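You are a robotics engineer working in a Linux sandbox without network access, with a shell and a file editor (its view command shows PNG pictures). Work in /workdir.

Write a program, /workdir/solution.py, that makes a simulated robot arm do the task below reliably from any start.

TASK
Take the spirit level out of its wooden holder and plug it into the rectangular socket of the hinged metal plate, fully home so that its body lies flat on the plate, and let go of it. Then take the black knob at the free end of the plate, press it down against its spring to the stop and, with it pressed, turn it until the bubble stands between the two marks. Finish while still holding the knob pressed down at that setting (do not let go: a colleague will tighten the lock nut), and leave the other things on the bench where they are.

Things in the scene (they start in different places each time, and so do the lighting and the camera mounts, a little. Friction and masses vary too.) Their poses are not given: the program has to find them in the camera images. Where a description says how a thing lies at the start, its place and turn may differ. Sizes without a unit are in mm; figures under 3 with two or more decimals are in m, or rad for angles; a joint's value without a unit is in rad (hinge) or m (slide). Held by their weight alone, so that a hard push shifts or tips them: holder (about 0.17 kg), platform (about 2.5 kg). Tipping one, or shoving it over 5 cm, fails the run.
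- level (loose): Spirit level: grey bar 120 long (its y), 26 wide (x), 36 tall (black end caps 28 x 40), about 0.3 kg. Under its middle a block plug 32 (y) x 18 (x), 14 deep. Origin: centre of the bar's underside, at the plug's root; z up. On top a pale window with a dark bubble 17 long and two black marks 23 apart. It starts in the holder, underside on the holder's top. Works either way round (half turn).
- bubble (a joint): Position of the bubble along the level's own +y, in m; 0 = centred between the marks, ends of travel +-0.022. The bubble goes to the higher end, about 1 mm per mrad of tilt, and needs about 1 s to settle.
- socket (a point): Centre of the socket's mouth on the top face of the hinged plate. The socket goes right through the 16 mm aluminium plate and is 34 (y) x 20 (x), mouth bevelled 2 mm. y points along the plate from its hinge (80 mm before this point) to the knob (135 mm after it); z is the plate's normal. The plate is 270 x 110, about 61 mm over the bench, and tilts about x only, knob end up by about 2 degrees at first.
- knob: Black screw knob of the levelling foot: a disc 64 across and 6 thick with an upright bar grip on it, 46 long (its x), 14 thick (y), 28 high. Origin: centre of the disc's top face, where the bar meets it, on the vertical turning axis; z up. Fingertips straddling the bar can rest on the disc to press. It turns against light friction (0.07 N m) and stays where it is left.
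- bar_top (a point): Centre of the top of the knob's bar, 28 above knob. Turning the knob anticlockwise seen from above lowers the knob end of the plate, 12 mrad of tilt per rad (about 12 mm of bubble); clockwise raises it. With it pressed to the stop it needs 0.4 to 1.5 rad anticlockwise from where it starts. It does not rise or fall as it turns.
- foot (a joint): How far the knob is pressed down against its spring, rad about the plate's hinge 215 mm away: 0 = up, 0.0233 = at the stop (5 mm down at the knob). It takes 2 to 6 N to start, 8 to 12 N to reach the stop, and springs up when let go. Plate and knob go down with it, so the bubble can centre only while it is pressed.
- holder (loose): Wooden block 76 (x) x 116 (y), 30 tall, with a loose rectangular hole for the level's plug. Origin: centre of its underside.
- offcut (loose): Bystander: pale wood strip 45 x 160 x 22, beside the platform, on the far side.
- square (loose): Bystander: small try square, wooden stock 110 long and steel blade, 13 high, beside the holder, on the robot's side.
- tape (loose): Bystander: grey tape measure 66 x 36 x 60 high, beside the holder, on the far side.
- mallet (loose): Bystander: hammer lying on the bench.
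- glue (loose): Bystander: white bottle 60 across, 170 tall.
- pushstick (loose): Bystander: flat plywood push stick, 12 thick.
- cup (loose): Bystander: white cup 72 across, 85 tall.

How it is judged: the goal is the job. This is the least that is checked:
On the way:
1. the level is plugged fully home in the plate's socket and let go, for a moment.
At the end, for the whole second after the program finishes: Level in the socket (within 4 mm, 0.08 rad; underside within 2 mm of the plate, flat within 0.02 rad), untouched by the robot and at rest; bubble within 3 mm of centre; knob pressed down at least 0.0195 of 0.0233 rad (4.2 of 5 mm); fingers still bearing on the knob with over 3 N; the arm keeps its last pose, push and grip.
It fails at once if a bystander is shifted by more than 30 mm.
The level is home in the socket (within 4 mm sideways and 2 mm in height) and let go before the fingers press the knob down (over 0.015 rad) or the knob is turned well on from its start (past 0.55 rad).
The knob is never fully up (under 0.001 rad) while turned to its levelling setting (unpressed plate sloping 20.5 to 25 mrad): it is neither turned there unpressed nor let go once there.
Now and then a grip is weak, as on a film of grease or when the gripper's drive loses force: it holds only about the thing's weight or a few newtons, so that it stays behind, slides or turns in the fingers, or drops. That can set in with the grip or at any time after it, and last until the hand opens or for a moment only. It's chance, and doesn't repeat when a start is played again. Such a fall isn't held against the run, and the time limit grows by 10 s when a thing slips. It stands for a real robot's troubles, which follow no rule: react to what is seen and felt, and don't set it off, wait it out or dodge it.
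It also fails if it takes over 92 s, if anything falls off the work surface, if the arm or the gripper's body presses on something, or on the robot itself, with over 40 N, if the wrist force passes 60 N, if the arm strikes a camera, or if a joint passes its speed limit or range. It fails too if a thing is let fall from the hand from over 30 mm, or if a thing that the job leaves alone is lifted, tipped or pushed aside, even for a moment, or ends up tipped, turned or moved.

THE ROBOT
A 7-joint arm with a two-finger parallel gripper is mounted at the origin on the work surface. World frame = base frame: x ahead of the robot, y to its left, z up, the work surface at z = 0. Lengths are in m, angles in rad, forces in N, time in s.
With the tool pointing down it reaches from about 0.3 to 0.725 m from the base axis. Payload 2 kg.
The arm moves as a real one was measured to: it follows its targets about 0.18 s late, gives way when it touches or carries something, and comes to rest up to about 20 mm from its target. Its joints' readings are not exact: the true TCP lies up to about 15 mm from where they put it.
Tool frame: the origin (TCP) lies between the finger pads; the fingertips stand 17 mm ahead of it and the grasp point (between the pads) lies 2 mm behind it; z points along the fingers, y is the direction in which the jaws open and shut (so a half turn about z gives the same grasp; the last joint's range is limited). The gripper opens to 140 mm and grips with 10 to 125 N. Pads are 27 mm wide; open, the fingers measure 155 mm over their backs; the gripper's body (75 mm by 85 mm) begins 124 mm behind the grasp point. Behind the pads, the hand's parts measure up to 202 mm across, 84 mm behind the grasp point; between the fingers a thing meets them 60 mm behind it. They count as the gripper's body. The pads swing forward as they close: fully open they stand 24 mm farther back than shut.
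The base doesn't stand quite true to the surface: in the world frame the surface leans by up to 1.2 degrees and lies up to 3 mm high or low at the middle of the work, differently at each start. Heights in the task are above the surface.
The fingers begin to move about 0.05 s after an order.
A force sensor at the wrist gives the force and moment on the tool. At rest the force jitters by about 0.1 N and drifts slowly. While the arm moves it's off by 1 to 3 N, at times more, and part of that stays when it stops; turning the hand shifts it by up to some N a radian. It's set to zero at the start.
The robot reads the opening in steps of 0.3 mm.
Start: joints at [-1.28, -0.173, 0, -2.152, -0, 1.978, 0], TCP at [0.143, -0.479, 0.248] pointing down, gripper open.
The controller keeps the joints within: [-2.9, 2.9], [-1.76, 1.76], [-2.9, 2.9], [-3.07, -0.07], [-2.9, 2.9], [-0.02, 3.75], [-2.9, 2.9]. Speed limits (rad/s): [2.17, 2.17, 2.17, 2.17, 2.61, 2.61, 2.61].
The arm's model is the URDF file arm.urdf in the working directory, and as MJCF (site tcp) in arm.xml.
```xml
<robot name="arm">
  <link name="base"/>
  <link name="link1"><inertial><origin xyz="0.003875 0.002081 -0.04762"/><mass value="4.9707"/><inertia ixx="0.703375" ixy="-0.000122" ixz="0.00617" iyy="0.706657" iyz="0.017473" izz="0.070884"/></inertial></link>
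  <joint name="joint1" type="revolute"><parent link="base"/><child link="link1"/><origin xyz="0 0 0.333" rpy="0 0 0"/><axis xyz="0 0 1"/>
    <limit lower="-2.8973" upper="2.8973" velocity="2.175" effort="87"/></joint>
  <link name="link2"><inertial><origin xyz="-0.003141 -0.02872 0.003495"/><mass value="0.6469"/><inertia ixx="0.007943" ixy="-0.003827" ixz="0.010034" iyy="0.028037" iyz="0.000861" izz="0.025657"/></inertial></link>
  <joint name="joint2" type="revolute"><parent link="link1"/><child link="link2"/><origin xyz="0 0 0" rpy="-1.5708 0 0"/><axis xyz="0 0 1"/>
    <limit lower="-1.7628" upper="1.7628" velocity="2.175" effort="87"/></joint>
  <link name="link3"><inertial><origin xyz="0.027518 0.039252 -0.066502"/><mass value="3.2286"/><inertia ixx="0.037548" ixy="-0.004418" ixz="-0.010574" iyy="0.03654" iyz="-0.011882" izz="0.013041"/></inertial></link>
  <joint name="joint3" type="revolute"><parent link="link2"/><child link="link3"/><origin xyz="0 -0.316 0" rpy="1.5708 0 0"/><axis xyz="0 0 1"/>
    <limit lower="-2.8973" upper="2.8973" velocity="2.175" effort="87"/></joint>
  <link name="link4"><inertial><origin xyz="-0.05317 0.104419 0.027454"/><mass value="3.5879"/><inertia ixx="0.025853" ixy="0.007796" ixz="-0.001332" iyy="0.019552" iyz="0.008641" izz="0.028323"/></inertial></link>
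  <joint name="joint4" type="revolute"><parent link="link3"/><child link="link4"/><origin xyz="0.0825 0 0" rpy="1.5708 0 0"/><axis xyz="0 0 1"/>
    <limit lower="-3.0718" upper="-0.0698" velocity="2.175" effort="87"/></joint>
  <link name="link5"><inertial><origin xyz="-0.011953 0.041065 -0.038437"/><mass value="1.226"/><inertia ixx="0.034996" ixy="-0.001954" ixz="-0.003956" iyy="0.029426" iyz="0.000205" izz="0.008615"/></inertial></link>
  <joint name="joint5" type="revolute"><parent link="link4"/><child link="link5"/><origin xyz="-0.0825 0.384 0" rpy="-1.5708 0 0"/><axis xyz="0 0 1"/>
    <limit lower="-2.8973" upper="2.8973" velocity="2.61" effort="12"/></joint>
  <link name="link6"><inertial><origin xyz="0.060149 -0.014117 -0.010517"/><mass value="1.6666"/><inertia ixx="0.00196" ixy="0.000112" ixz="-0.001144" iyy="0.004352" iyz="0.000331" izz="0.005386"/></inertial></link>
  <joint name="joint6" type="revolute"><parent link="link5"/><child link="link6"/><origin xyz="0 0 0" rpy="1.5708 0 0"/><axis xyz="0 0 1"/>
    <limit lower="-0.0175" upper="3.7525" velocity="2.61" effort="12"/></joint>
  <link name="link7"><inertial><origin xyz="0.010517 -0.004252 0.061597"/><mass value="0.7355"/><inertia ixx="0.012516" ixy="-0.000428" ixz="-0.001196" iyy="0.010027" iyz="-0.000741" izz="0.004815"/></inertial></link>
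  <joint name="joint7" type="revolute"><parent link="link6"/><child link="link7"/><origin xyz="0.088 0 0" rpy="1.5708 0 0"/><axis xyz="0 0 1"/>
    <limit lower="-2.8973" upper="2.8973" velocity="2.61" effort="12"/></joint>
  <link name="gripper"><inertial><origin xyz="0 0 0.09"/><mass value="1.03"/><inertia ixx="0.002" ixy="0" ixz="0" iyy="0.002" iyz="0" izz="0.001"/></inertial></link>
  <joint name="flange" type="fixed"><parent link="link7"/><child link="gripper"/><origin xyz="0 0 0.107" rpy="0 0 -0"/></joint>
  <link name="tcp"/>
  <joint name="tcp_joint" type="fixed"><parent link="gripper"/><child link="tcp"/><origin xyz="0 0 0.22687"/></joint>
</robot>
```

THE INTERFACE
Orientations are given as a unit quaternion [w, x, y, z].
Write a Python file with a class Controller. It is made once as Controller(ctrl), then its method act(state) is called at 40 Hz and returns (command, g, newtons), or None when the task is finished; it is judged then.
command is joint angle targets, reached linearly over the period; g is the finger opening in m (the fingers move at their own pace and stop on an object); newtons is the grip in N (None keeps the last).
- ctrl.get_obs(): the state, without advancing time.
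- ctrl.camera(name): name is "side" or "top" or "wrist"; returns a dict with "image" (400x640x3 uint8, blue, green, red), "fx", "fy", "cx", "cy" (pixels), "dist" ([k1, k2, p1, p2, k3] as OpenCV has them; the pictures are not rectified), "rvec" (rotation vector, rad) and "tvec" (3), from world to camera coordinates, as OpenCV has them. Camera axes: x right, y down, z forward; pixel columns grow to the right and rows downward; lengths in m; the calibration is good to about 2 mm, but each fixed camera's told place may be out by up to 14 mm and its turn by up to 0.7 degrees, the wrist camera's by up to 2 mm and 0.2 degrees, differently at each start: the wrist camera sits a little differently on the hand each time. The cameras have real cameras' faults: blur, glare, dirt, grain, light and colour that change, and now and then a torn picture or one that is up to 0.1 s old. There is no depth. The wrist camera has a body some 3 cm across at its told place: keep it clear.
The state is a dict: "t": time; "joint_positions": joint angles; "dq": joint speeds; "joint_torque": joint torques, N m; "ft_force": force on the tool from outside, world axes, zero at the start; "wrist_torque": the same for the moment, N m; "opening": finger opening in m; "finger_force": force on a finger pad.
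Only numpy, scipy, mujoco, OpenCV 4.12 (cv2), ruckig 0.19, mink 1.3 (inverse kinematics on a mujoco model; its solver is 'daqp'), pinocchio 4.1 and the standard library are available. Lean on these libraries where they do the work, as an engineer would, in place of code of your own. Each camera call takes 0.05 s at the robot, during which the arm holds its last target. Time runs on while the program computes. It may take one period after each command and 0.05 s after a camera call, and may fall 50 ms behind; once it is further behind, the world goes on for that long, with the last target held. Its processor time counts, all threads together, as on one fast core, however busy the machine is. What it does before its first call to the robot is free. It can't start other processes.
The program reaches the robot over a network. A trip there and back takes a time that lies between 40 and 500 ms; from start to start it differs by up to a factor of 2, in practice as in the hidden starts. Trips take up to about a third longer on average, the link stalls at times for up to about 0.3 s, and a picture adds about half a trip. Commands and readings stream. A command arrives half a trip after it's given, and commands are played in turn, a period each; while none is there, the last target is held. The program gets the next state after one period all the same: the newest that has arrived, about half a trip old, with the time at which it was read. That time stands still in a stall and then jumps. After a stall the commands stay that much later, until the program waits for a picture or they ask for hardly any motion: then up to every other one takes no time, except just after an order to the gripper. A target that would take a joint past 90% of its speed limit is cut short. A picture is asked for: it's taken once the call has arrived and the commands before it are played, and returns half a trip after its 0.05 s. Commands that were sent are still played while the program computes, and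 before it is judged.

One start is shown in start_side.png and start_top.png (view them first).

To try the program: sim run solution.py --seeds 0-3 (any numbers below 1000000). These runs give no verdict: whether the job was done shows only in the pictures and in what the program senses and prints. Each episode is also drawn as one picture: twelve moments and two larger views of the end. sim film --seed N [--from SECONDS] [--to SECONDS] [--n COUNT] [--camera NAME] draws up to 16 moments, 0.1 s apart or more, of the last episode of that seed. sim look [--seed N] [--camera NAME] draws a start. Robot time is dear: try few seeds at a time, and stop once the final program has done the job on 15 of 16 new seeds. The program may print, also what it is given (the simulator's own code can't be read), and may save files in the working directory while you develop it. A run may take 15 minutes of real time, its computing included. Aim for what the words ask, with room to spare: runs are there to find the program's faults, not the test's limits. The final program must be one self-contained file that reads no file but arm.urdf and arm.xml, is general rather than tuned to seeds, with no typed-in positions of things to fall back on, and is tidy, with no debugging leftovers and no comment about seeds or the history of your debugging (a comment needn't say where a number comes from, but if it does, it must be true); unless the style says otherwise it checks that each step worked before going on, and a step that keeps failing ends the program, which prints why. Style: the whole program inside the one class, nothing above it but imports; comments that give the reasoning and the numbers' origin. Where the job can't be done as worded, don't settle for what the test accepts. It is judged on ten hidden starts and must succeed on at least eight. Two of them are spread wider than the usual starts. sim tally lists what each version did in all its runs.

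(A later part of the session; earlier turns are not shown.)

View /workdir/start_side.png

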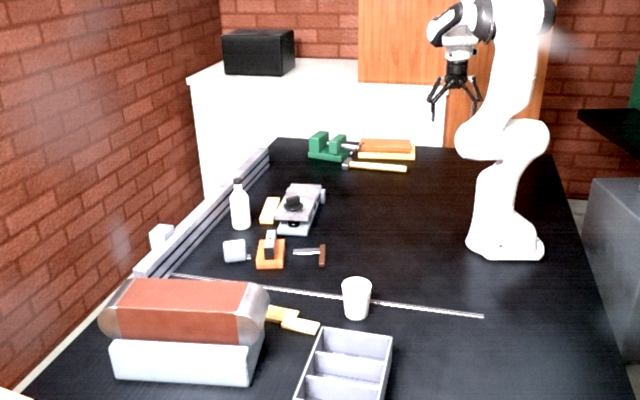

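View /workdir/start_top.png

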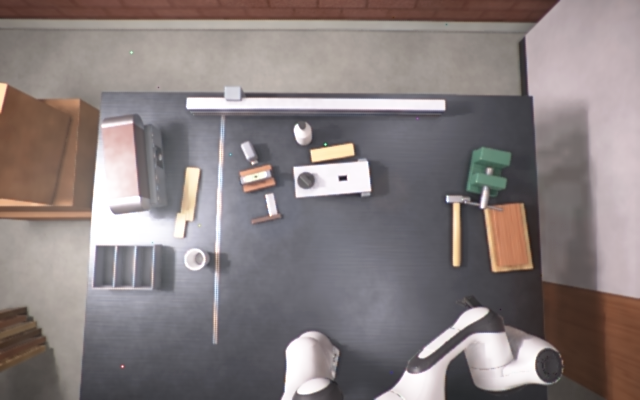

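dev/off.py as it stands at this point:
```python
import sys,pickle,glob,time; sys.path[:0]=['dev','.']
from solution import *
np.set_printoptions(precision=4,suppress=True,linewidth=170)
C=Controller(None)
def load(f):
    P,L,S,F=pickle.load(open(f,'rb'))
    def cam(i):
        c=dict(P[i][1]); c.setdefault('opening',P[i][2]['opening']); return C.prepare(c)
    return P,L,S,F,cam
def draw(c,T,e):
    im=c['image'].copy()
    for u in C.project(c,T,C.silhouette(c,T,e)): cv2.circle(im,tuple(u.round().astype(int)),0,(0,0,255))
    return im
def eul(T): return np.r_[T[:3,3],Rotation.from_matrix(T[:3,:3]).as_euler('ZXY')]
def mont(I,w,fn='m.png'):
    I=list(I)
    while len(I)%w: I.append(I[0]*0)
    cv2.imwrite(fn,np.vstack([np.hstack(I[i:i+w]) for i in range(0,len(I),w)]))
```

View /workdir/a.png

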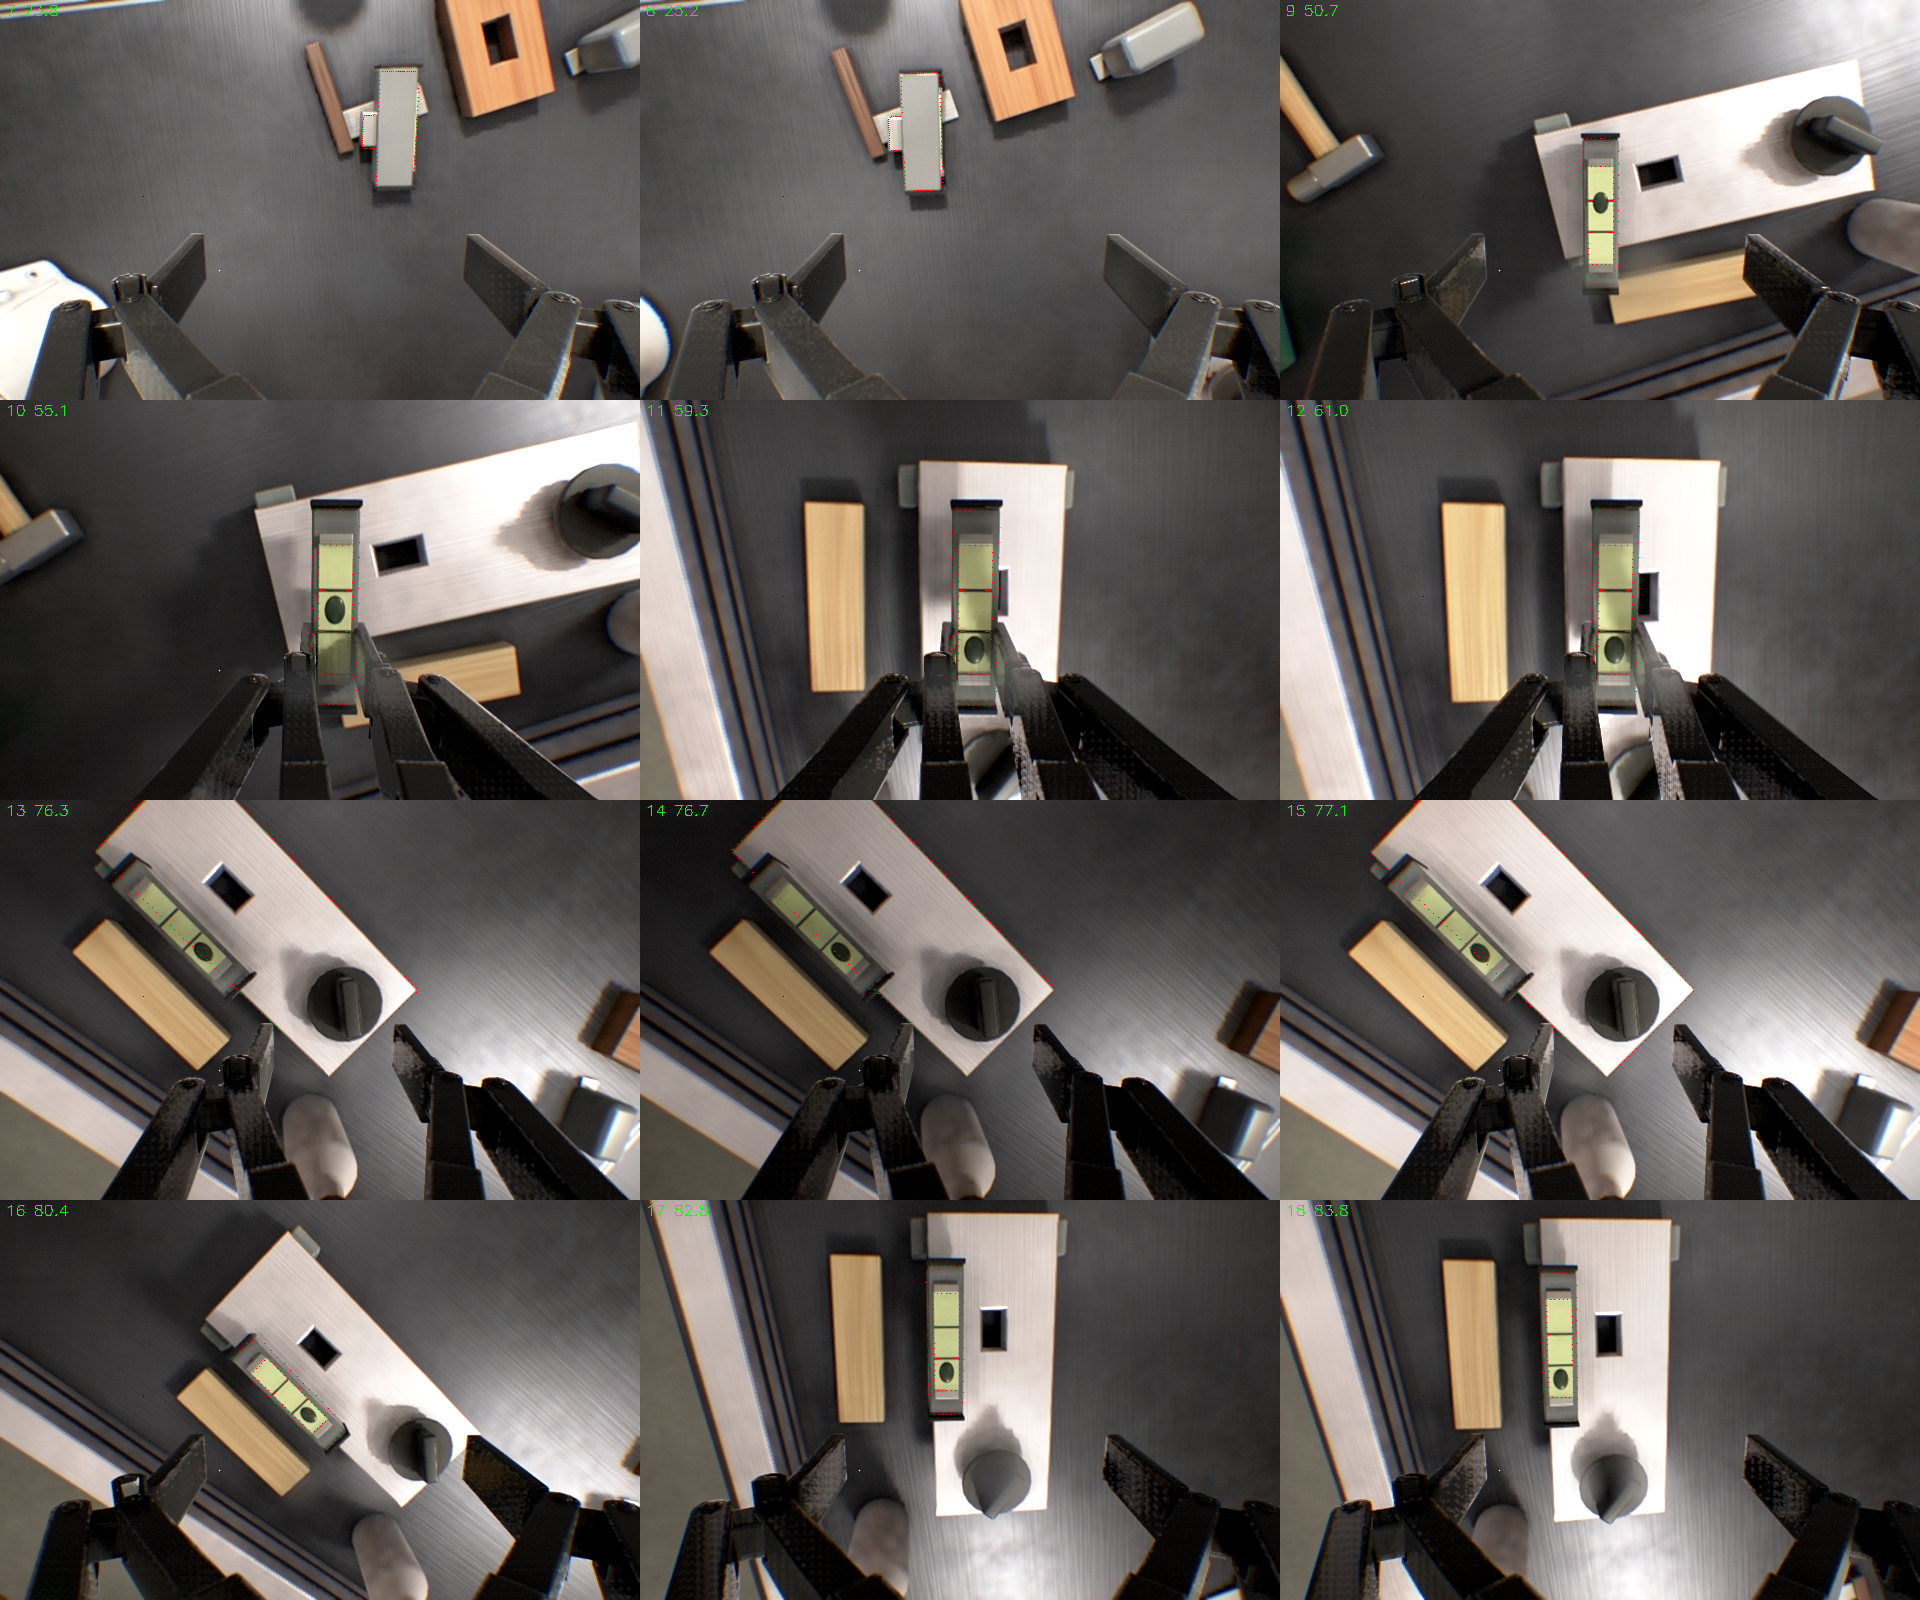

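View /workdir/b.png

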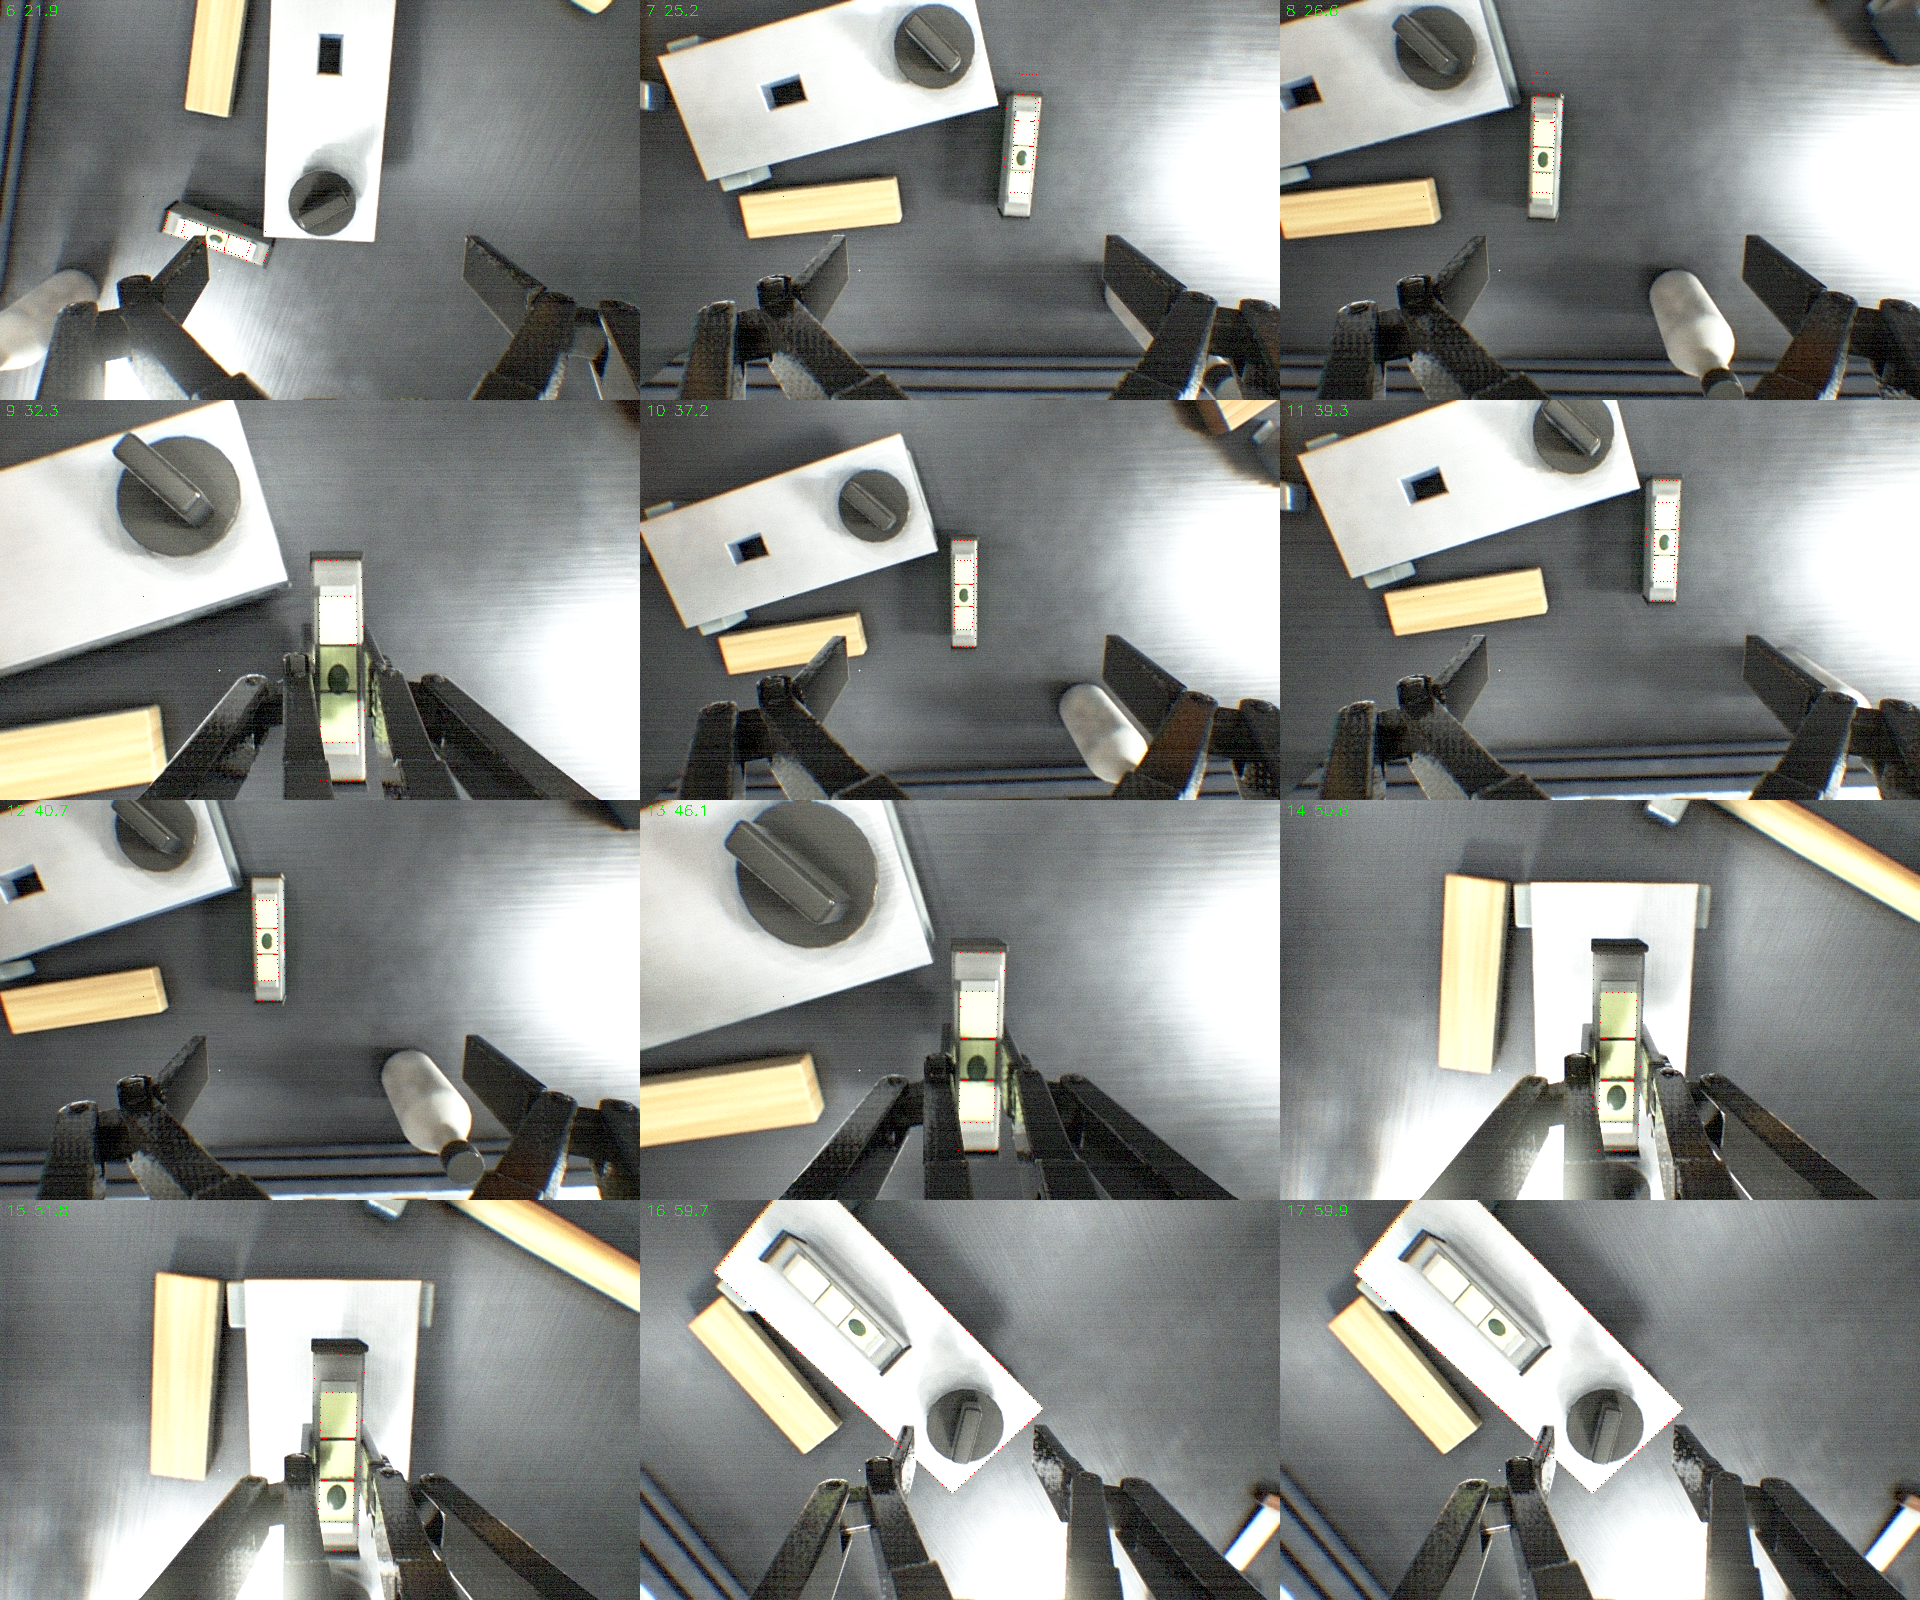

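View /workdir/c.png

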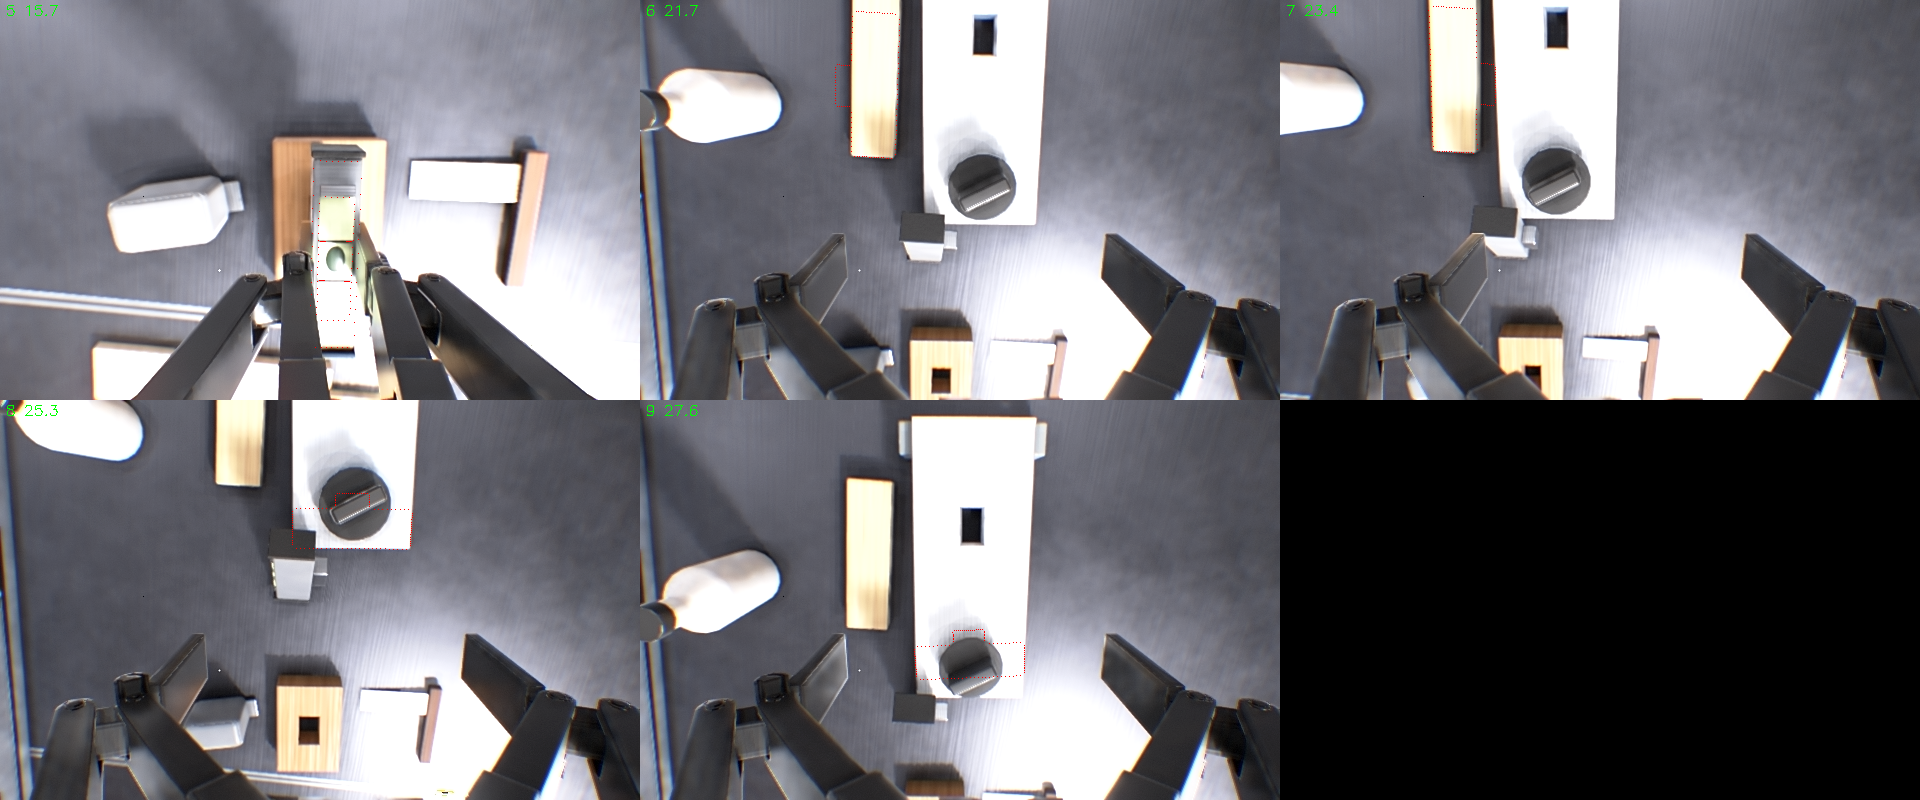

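```bash
cd /workdir && cat > dev/t5.py <<'E'
from off import *
P,L,S,F,cam=load(glob.glob('dev/run/*25783*')[0])
for l in L[::40]:
    st=l[0]
    if st['t']>24:
        T=C.tool_pose(st['joint_positions']); print('%.1f'%st['t'],np.round(st['joint_positions'],2),np.round(l[1]-st['joint_positions'],2),l[2].round(3),(1000*(T[:3,3]-l[2][:3])).round(0),np.round(st['ft_force'],0))
E
python3 dev/t5.py
```

```text
24.7 [ 0.33 -0.23 -0.   -2.31  0.    2.08  1.97] [-0.02  0.01  0.01  0.03  0.   -0.01 -0.02] [ 0.455  0.151  0.21  -1.64  -0.   ] [-9.  3.  1.] [ 1. -0. -0.]
26.0 [ 0.42 -0.24  0.   -2.32  0.    2.08  2.05] [ 0.04 -0.05 -0.   -0.03 -0.    0.    0.06] [ 0.412  0.208  0.21  -1.636  0.   ] [ 15. -14.  -1.] [-1.  0.  1.]
27.0 [ 0.47 -0.14  0.   -2.47 -0.    2.32  2.11] [ 0.01  0.07  0.   -0.04 -0.02  0.13  0.04] [ 0.41   0.21   0.093 -1.635 -0.011] [-1. -2. 27.] [-0.  2.  1.]
28.0 [ 0.48 -0.03  0.   -2.51 -0.02  2.47  2.13] [ 0.    0.06  0.   -0.03 -0.02  0.12  0.03] [ 0.41   0.21   0.04  -1.635 -0.012] [-1.  0. 25.] [ 0. -1.  1.]
29.0 [ 0.48  0.05  0.   -2.52 -0.02  2.56  2.13] [ 0.01 -0.02 -0.01  0.    0.   -0.02 -0.  ] [ 0.41   0.21   0.034 -1.635 -0.012] [-2. -0. -3.] [-0. -0. -0.]
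30.0 [ 0.48  0.04  0.   -2.52 -0.02  2.56  2.13] [ 0.   -0.09 -0.    0.01  0.   -0.09  0.  ] [ 0.41   0.21   0.051 -1.635 -0.012] [ -1.   1. -16.] [1. 0. 1.]
31.0 [ 0.48 -0.03  0.   -2.51 -0.02  2.48  2.13] [ 0.   -0.18 -0.    0.07  0.01 -0.24 -0.01] [ 0.41   0.21   0.12  -1.635 -0.012] [  1.   1. -54.] [-0.  1. -5.]
32.0 [ 0.47 -0.21 -0.   -2.4  -0.02  2.19  2.09] [-0.23  0.07  0.    0.11  0.01 -0.02 -0.52] [ 0.452  0.143  0.168 -1.433 -0.01 ] [-35.  61.   2.] [-1.  1. -3.]
33.0 [-0.11  0.14 -0.01 -1.98 -0.02  2.14  0.68] [-0.17  0.34  0.01  0.52  0.02 -0.19 -0.53] [ 0.638 -0.156  0.168 -0.532 -0.002] [-50.  86.   6.] [-1.  2. -6.]
34.0 [-0.32  0.57 -0.01 -1.34 -0.    1.92  0.01] [-0.01  0.02  0.01 -0.07  0.01  0.1  -0.02] [ 0.682 -0.227  0.132 -0.321 -0.   ] [ 1. -2. 37.] [ 1.  1. -0.]
35.0 [-0.32  0.62 -0.   -1.42  0.    2.04  0.  ] [-0.02 -0.02  0.02 -0.05 -0.    0.05 -0.01] [ 0.682 -0.227  0.099 -0.321 -0.   ] [-0. -1.  7.] [ 1. -0. -4.]
36.0 [-0.32  0.63 -0.   -1.43  0.    2.06  0.  ] [-0.02 -0.02  0.02  0.01 -0.   -0.05 -0.02] [ 0.682 -0.227  0.103 -0.321 -0.   ] [ 1.  1. -3.] [ 1. -0. -0.]
37.0 [-0.32  0.59 -0.   -1.37  0.    1.95 -0.  ] [ 0.    0.24  0.01  0.42 -0.03 -0.3  -0.2 ] [ 0.682 -0.227  0.148 -0.212  0.069] [1. 1. 1.] [ 1.  0. -0.]
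38.0 [-0.19  1.04  0.01 -0.64 -0.3   1.36 -0.81] [ 0.18  0.7  -0.01  1.1  -0.43 -0.26 -0.64] [ 0.683 -0.227  0.149  1.046  0.66 ] [-25.   3. -14.] [-1. -0.  4.]
39.0 [ 0.02  1.43  0.01 -0.11 -0.77  1.22 -1.38] [-0.    0.06 -0.01  0.09 -0.    0.02  0.02] [ 0.684 -0.228  0.144  1.25   0.785] [ 5.  5. -2.] [ 1.  2. -1.]
40.0 [ 0.02  1.53  0.01 -0.1  -0.77  1.27 -1.33] [-0.01 -0.01 -0.01  0.06  0.03  0.05  0.04] [ 0.684 -0.228  0.089  1.25   0.785] [ -1.  -0. -12.] [-1.  3.  1.]
41.0 [ 0.01  1.53  0.01 -0.06 -0.76  1.3  -1.31] [ 0.   -0.07 -0.01  0.   -0.02 -0.03 -0.03] [ 0.684 -0.228  0.103  1.25   0.785] [ 12.  -0. -17.] [ 0.  2. -2.]
42.0 [ 0.01  1.49  0.01 -0.06 -0.76  1.29 -1.32] [-0.07 -0.09 -0.   -0.    0.16  0.01 -0.08] [ 0.684 -0.228  0.119  1.25   0.665] [22.  0. -2.] [ 1.  2. -4.]
43.0 [-0.19  1.37  0.01 -0.06 -0.29  1.31 -1.46] [-0.14 -0.04 -0.01  0.01  0.3   0.   -0.11] [ 0.683 -0.229  0.12   1.25   0.065] [25. -6.  3.] [ 0.  1. -4.]
44.0 [-0.48  1.39 -0.   -0.06  0.32  1.31 -1.65] [-0.13  0.04 -0.    0.04  0.3  -0.04 -0.09] [ 0.683 -0.231  0.12   1.25  -0.535] [ 19. -11.  -9.] [ 1.  1. -4.]
45.0 [-0.67  1.49 -0.   -0.06  0.77  1.27 -1.77] [-0.   -0.04 -0.01 -0.    0.02 -0.03 -0.03] [ 0.683 -0.232  0.121  1.25  -0.785] [ 11. -10.  -5.] [ 1. -0. -3.]
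46.0 [-0.66  1.48 -0.01 -0.06  0.77  1.27 -1.81] [ 0.01 -0.    0.02 -0.01 -0.02  0.01  0.01] [ 0.683 -0.232  0.096  1.25  -0.785] [11. -9. 25.] [-0. -0. -2.]
47.0 [-0.66  1.5  -0.   -0.06  0.76  1.27 -1.82] [ 0.01 -0.04  0.   -0.03 -0.02  0.01  0.03] [ 0.683 -0.232  0.103  1.25  -0.785] [ 9. -6.  6.] [-0. -0.  5.]
48.0 [-0.66  1.45 -0.   -0.06  0.76  1.26 -1.78] [-0.01 -0.06 -0.    0.    0.03 -0.05  0.06] [ 0.683 -0.232  0.169  1.25  -0.785] [ 13. -10. -26.] [0. 2. 1.]
49.0 [-0.61  1.35 -0.01 -0.06  0.64  1.29 -1.45] [ 0.18 -0.09  0.    0.01 -0.42  0.06  0.8 ] [ 0.682 -0.235  0.177  0.436 -0.38 ] [ 32. -18.   9.] [1. 2. 1.]
50.0 [-0.34  1.26 -0.01 -0.06  0.02  1.26 -0.05] [ 0.   -0.04  0.02  0.   -0.03 -0.05  0.07] [ 0.681 -0.238  0.185 -0.321 -0.   ] [22. -5. -2.] [ 0.  0. -1.]
51.4 [-0.34  1.25  0.   -0.06  0.    1.26 -0.01] [-0.01  0.03  0.01  0.02 -0.01  0.03 -0.03] [ 0.689 -0.246  0.176 -0.322 -0.005] [14. -2. 14.] [1. 0. 1.]
52.4 [-0.34  1.31  0.   -0.06  0.    1.3  -0.02] [ 0.    0.02  0.01  0.01 -0.01  0.04 -0.  ] [ 0.689 -0.246  0.135 -0.322 -0.011] [18. -7. 14.] [1. 0. 0.]
53.4 [-0.34  1.35  0.   -0.06  0.    1.34 -0.02] [ 0.   -0.01  0.   -0.01 -0.01 -0.    0.  ] [ 0.69  -0.246  0.119 -0.322 -0.011] [22. -9.  7.] [1. 0. 0.]
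54.4 [-0.34  1.35  0.   -0.06 -0.    1.34 -0.02] [ 0.   -0.06  0.01 -0.02 -0.01 -0.04 -0.  ] [ 0.69  -0.246  0.124 -0.322 -0.011] [23. -9.  2.] [-0. -0.  0.]
55.5 [-0.34  1.3   0.   -0.06 -0.    1.31 -0.02] [ 0.   -0.1   0.   -0.04 -0.01 -0.07  0.  ] [ 0.69  -0.246  0.175 -0.322 -0.011] [ 21.  -8. -17.] [ 2. -0. -5.]
56.5 [-0.33  1.23  0.   -0.06 -0.    1.25 -0.21] [ 0.02 -0.03  0.01 -0.01 -0.02 -0.04 -0.3 ] [ 0.689 -0.23   0.2    0.04   0.003] [ 14. -11.   5.] [-0. -1. -3.]
57.5 [-0.24  1.23  0.   -0.06 -0.04  1.21 -1.33] [ 0.03 -0.03  0.01 -0.01 -0.04 -0.02 -0.29] [ 0.688 -0.178  0.2    1.235  0.05 ] [ 18. -10.   3.] [ 1.  2. -4.]
58.5 [-0.21  1.25  0.   -0.07 -0.06  1.21 -1.71] [ 0.    0.02  0.01 -0.01 -0.01  0.04  0.02] [ 0.688 -0.168  0.162  1.477  0.06 ] [21. -4. 31.] [ 2.  1. -3.]
59.7 [-0.21  1.31  0.   -0.07 -0.06  1.27 -1.69] [ 0.    0.01  0.01  0.05 -0.   -0.01  0.03] [ 0.687 -0.167  0.135  1.472  0.06 ] [30. -7. 11.] [ 1.  2. -4.]
60.7 [-0.21  1.32  0.   -0.07 -0.06  1.27 -1.69] [ 0.   -0.01  0.01  0.04 -0.   -0.03  0.03] [ 0.687 -0.167  0.135  1.472  0.06 ] [30. -7.  6.] [ 1.  1. -4.]
61.9 [-0.21  1.32  0.   -0.07 -0.06  1.27 -1.69] [ 0.   -0.01  0.01  0.03 -0.   -0.02  0.02] [ 0.687 -0.166  0.135  1.47   0.06 ] [31. -7.  8.] [ 1.  1. -4.]
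62.9 [-0.21  1.32  0.   -0.07 -0.06  1.28 -1.69] [ 0.   -0.02  0.01 -0.02 -0.   -0.01  0.02] [ 0.687 -0.166  0.127  1.47   0.06 ] [33. -7. 16.] [ 0.  1. -3.]
63.9 [-0.21  1.32  0.   -0.09 -0.06  1.29 -1.69] [ 0.    0.02  0.01  0.05 -0.   -0.    0.03] [ 0.687 -0.166  0.115  1.47   0.06 ] [32. -7. 16.] [ 1.  1. -0.]
64.9 [-0.21  1.32  0.   -0.09 -0.06  1.29 -1.69] [ 0.   -0.    0.01  0.01 -0.   -0.    0.02] [ 0.687 -0.166  0.131  1.47   0.06 ] [31. -6.  0.] [ 1.  2. -0.]
65.9 [-0.21  1.32  0.   -0.09 -0.06  1.29 -1.69] [-0.   -0.    0.01  0.02 -0.    0.    0.02] [ 0.687 -0.166  0.131  1.47   0.06 ] [31. -6.  0.] [ 1.  1. -1.]
66.9 [-0.21  1.32  0.   -0.09 -0.06  1.28 -1.69] [ 0.   -0.    0.01  0.02 -0.    0.01  0.02] [ 0.687 -0.166  0.131  1.47   0.06 ] [30. -7.  0.] [ 0.  2. -2.]
67.9 [-0.21  1.32  0.   -0.09 -0.06  1.28 -1.69] [ 0.    0.    0.01  0.02 -0.    0.01  0.02] [ 0.687 -0.166  0.131  1.47   0.06 ] [29. -8.  0.] [ 1.  2. -2.]
68.9 [-0.21  1.32  0.   -0.09 -0.06  1.28 -1.69] [ 0.    0.    0.01  0.02 -0.    0.01  0.02] [ 0.687 -0.166  0.131  1.47   0.06 ] [29. -9.  0.] [ 1.  2. -1.]
69.9 [-0.21  1.32  0.   -0.09 -0.06  1.28 -1.69] [ 0.    0.    0.01  0.02 -0.    0.02  0.02] [ 0.687 -0.166  0.131  1.47   0.06 ] [ 28. -10.   0.] [ 0.  1. -1.]
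70.9 [-0.21  1.32  0.   -0.09 -0.06  1.28 -1.69] [ 0.    0.01  0.01  0.02 -0.    0.02  0.02] [ 0.687 -0.166  0.131  1.47   0.06 ] [ 27. -11.   0.] [ 0.  1. -1.]
71.9 [-0.2   1.32  0.   -0.09 -0.06  1.3  -1.68] [ 0.01  0.01  0.01  0.02 -0.    0.02  0.03] [ 0.705 -0.165  0.131  1.47   0.06 ] [17. -4.  0.] [-0.  2. -2.]
72.9 [-0.2   1.32  0.   -0.1  -0.06  1.34 -1.67] [ 0.    0.01  0.01  0.01  0.   -0.    0.02] [ 0.722 -0.164  0.131  1.47   0.06 ] [13. -3. -0.] [1. 1. 1.]
73.9 [-0.2   1.32  0.   -0.09 -0.06  1.34 -1.67] [ 0.   -0.04  0.    0.01 -0.   -0.03 -0.01] [ 0.722 -0.164  0.136  1.47   0.06 ] [16. -4.  1.] [ 0.  1. -0.]
74.9 [-0.19  1.24  0.   -0.07 -0.06  1.26 -1.65] [ 0.03 -0.04  0.   -0.03  0.02 -0.05  0.22] [ 0.714 -0.142  0.198  1.361  0.044] [ 17. -19.   2.] [ 1.  0. -1.]
75.9 [-0.09  1.22  0.   -0.07 -0.01  1.18 -0.78] [-0.   -0.02 -0.   -0.    0.02 -0.03  0.02] [ 0.689 -0.064  0.198  0.686  0.   ] [31. -4.  9.] [ 1.  1. -0.]
77.3 [-0.09  1.22  0.   -0.07 -0.    1.18 -0.78] [-0.   -0.03 -0.01 -0.02  0.02 -0.02  0.02] [ 0.689 -0.064  0.198  0.686  0.   ] [29. -2.  9.] [ 1.  1. -0.]
78.3 [-0.09  1.22  0.   -0.07 -0.    1.22 -0.78] [-0.   -0.02 -0.01 -0.01  0.02  0.02  0.01] [ 0.718 -0.066  0.207  0.686  0.   ] [14. -1.  6.] [ 1.  1. -1.]
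79.3 [-0.1   1.22  0.   -0.07 -0.    1.23 -0.78] [-0.07 -0.06 -0.01 -0.03  0.02 -0.03 -0.07] [ 0.715 -0.091  0.21   0.686  0.   ] [19. 18. -1.] [-0.  2. -1.]
81.1 [-0.22  1.17  0.   -0.07 -0.    1.2  -0.91] [ 0.   -0.02 -0.01 -0.02  0.01 -0.01 -0.02] [ 0.707 -0.161  0.24   0.687 -0.   ] [10. -2.  4.] [ 1.  1. -0.]
82.1 [-0.2   1.2   0.   -0.07 -0.    1.21 -1.54] [ 0.01  0.   -0.01 -0.01  0.01  0.03 -0.12] [ 0.712 -0.137  0.214  1.421  0.   ] [ 7. -6. 11.] [ 1.  1. -0.]
83.2 [-0.19  1.21  0.   -0.07 -0.    1.21 -1.64] [-0.01 -0.04 -0.01 -0.03  0.01 -0.06 -0.02] [ 0.684 -0.134  0.21   1.453  0.   ] [36. -2.  5.] [-0.  1. -0.]
84.9 [-0.22  1.21  0.   -0.07 -0.    1.2  -1.67] [-0.03  0.   -0.01 -0.01  0.01  0.09 -0.05] [ 0.718 -0.178  0.21   1.454  0.   ] [-4. 17.  9.] [-0.  1.  1.]
85.9 [-0.28  1.29  0.   -0.07  0.05  1.32 -1.72] [ 0.   -0.03 -0.01 -0.03 -0.    0.01 -0.01] [ 0.726 -0.191  0.164  1.454 -0.049] [ 7. -1.  2.] [ 0.  1. -2.]
86.9 [-0.28  1.35  0.   -0.07  0.05  1.36 -1.72] [ 0.01 -0.01 -0.01 -0.01 -0.01  0.01 -0.01] [ 0.728 -0.189  0.119  1.454 -0.049] [11. -4.  7.] [ 2.  1. -1.]
87.9 [-0.28  1.35 -0.   -0.07  0.05  1.37 -1.72] [ 0.   -0.02 -0.01 -0.02 -0.    0.01 -0.01] [ 0.728 -0.189  0.119  1.454 -0.049] [11. -3.  2.] [-6.  2.  1.]
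88.9 [-0.28  1.33 -0.   -0.07  0.05  1.36 -1.72] [ 0.   -0.05 -0.01 -0.02 -0.   -0.03 -0.  ] [ 0.728 -0.189  0.148  1.454 -0.049] [ 13.  -3. -11.] [-0.  2. -4.]
90.1 [-0.28  1.3  -0.   -0.07  0.04  1.27 -1.76] [-0.   -0.04 -0.   -0.02 -0.01 -0.03 -0.01] [ 0.684 -0.192  0.149  1.477 -0.034] [30. -5.  4.] [-0.  1. -2.]
```

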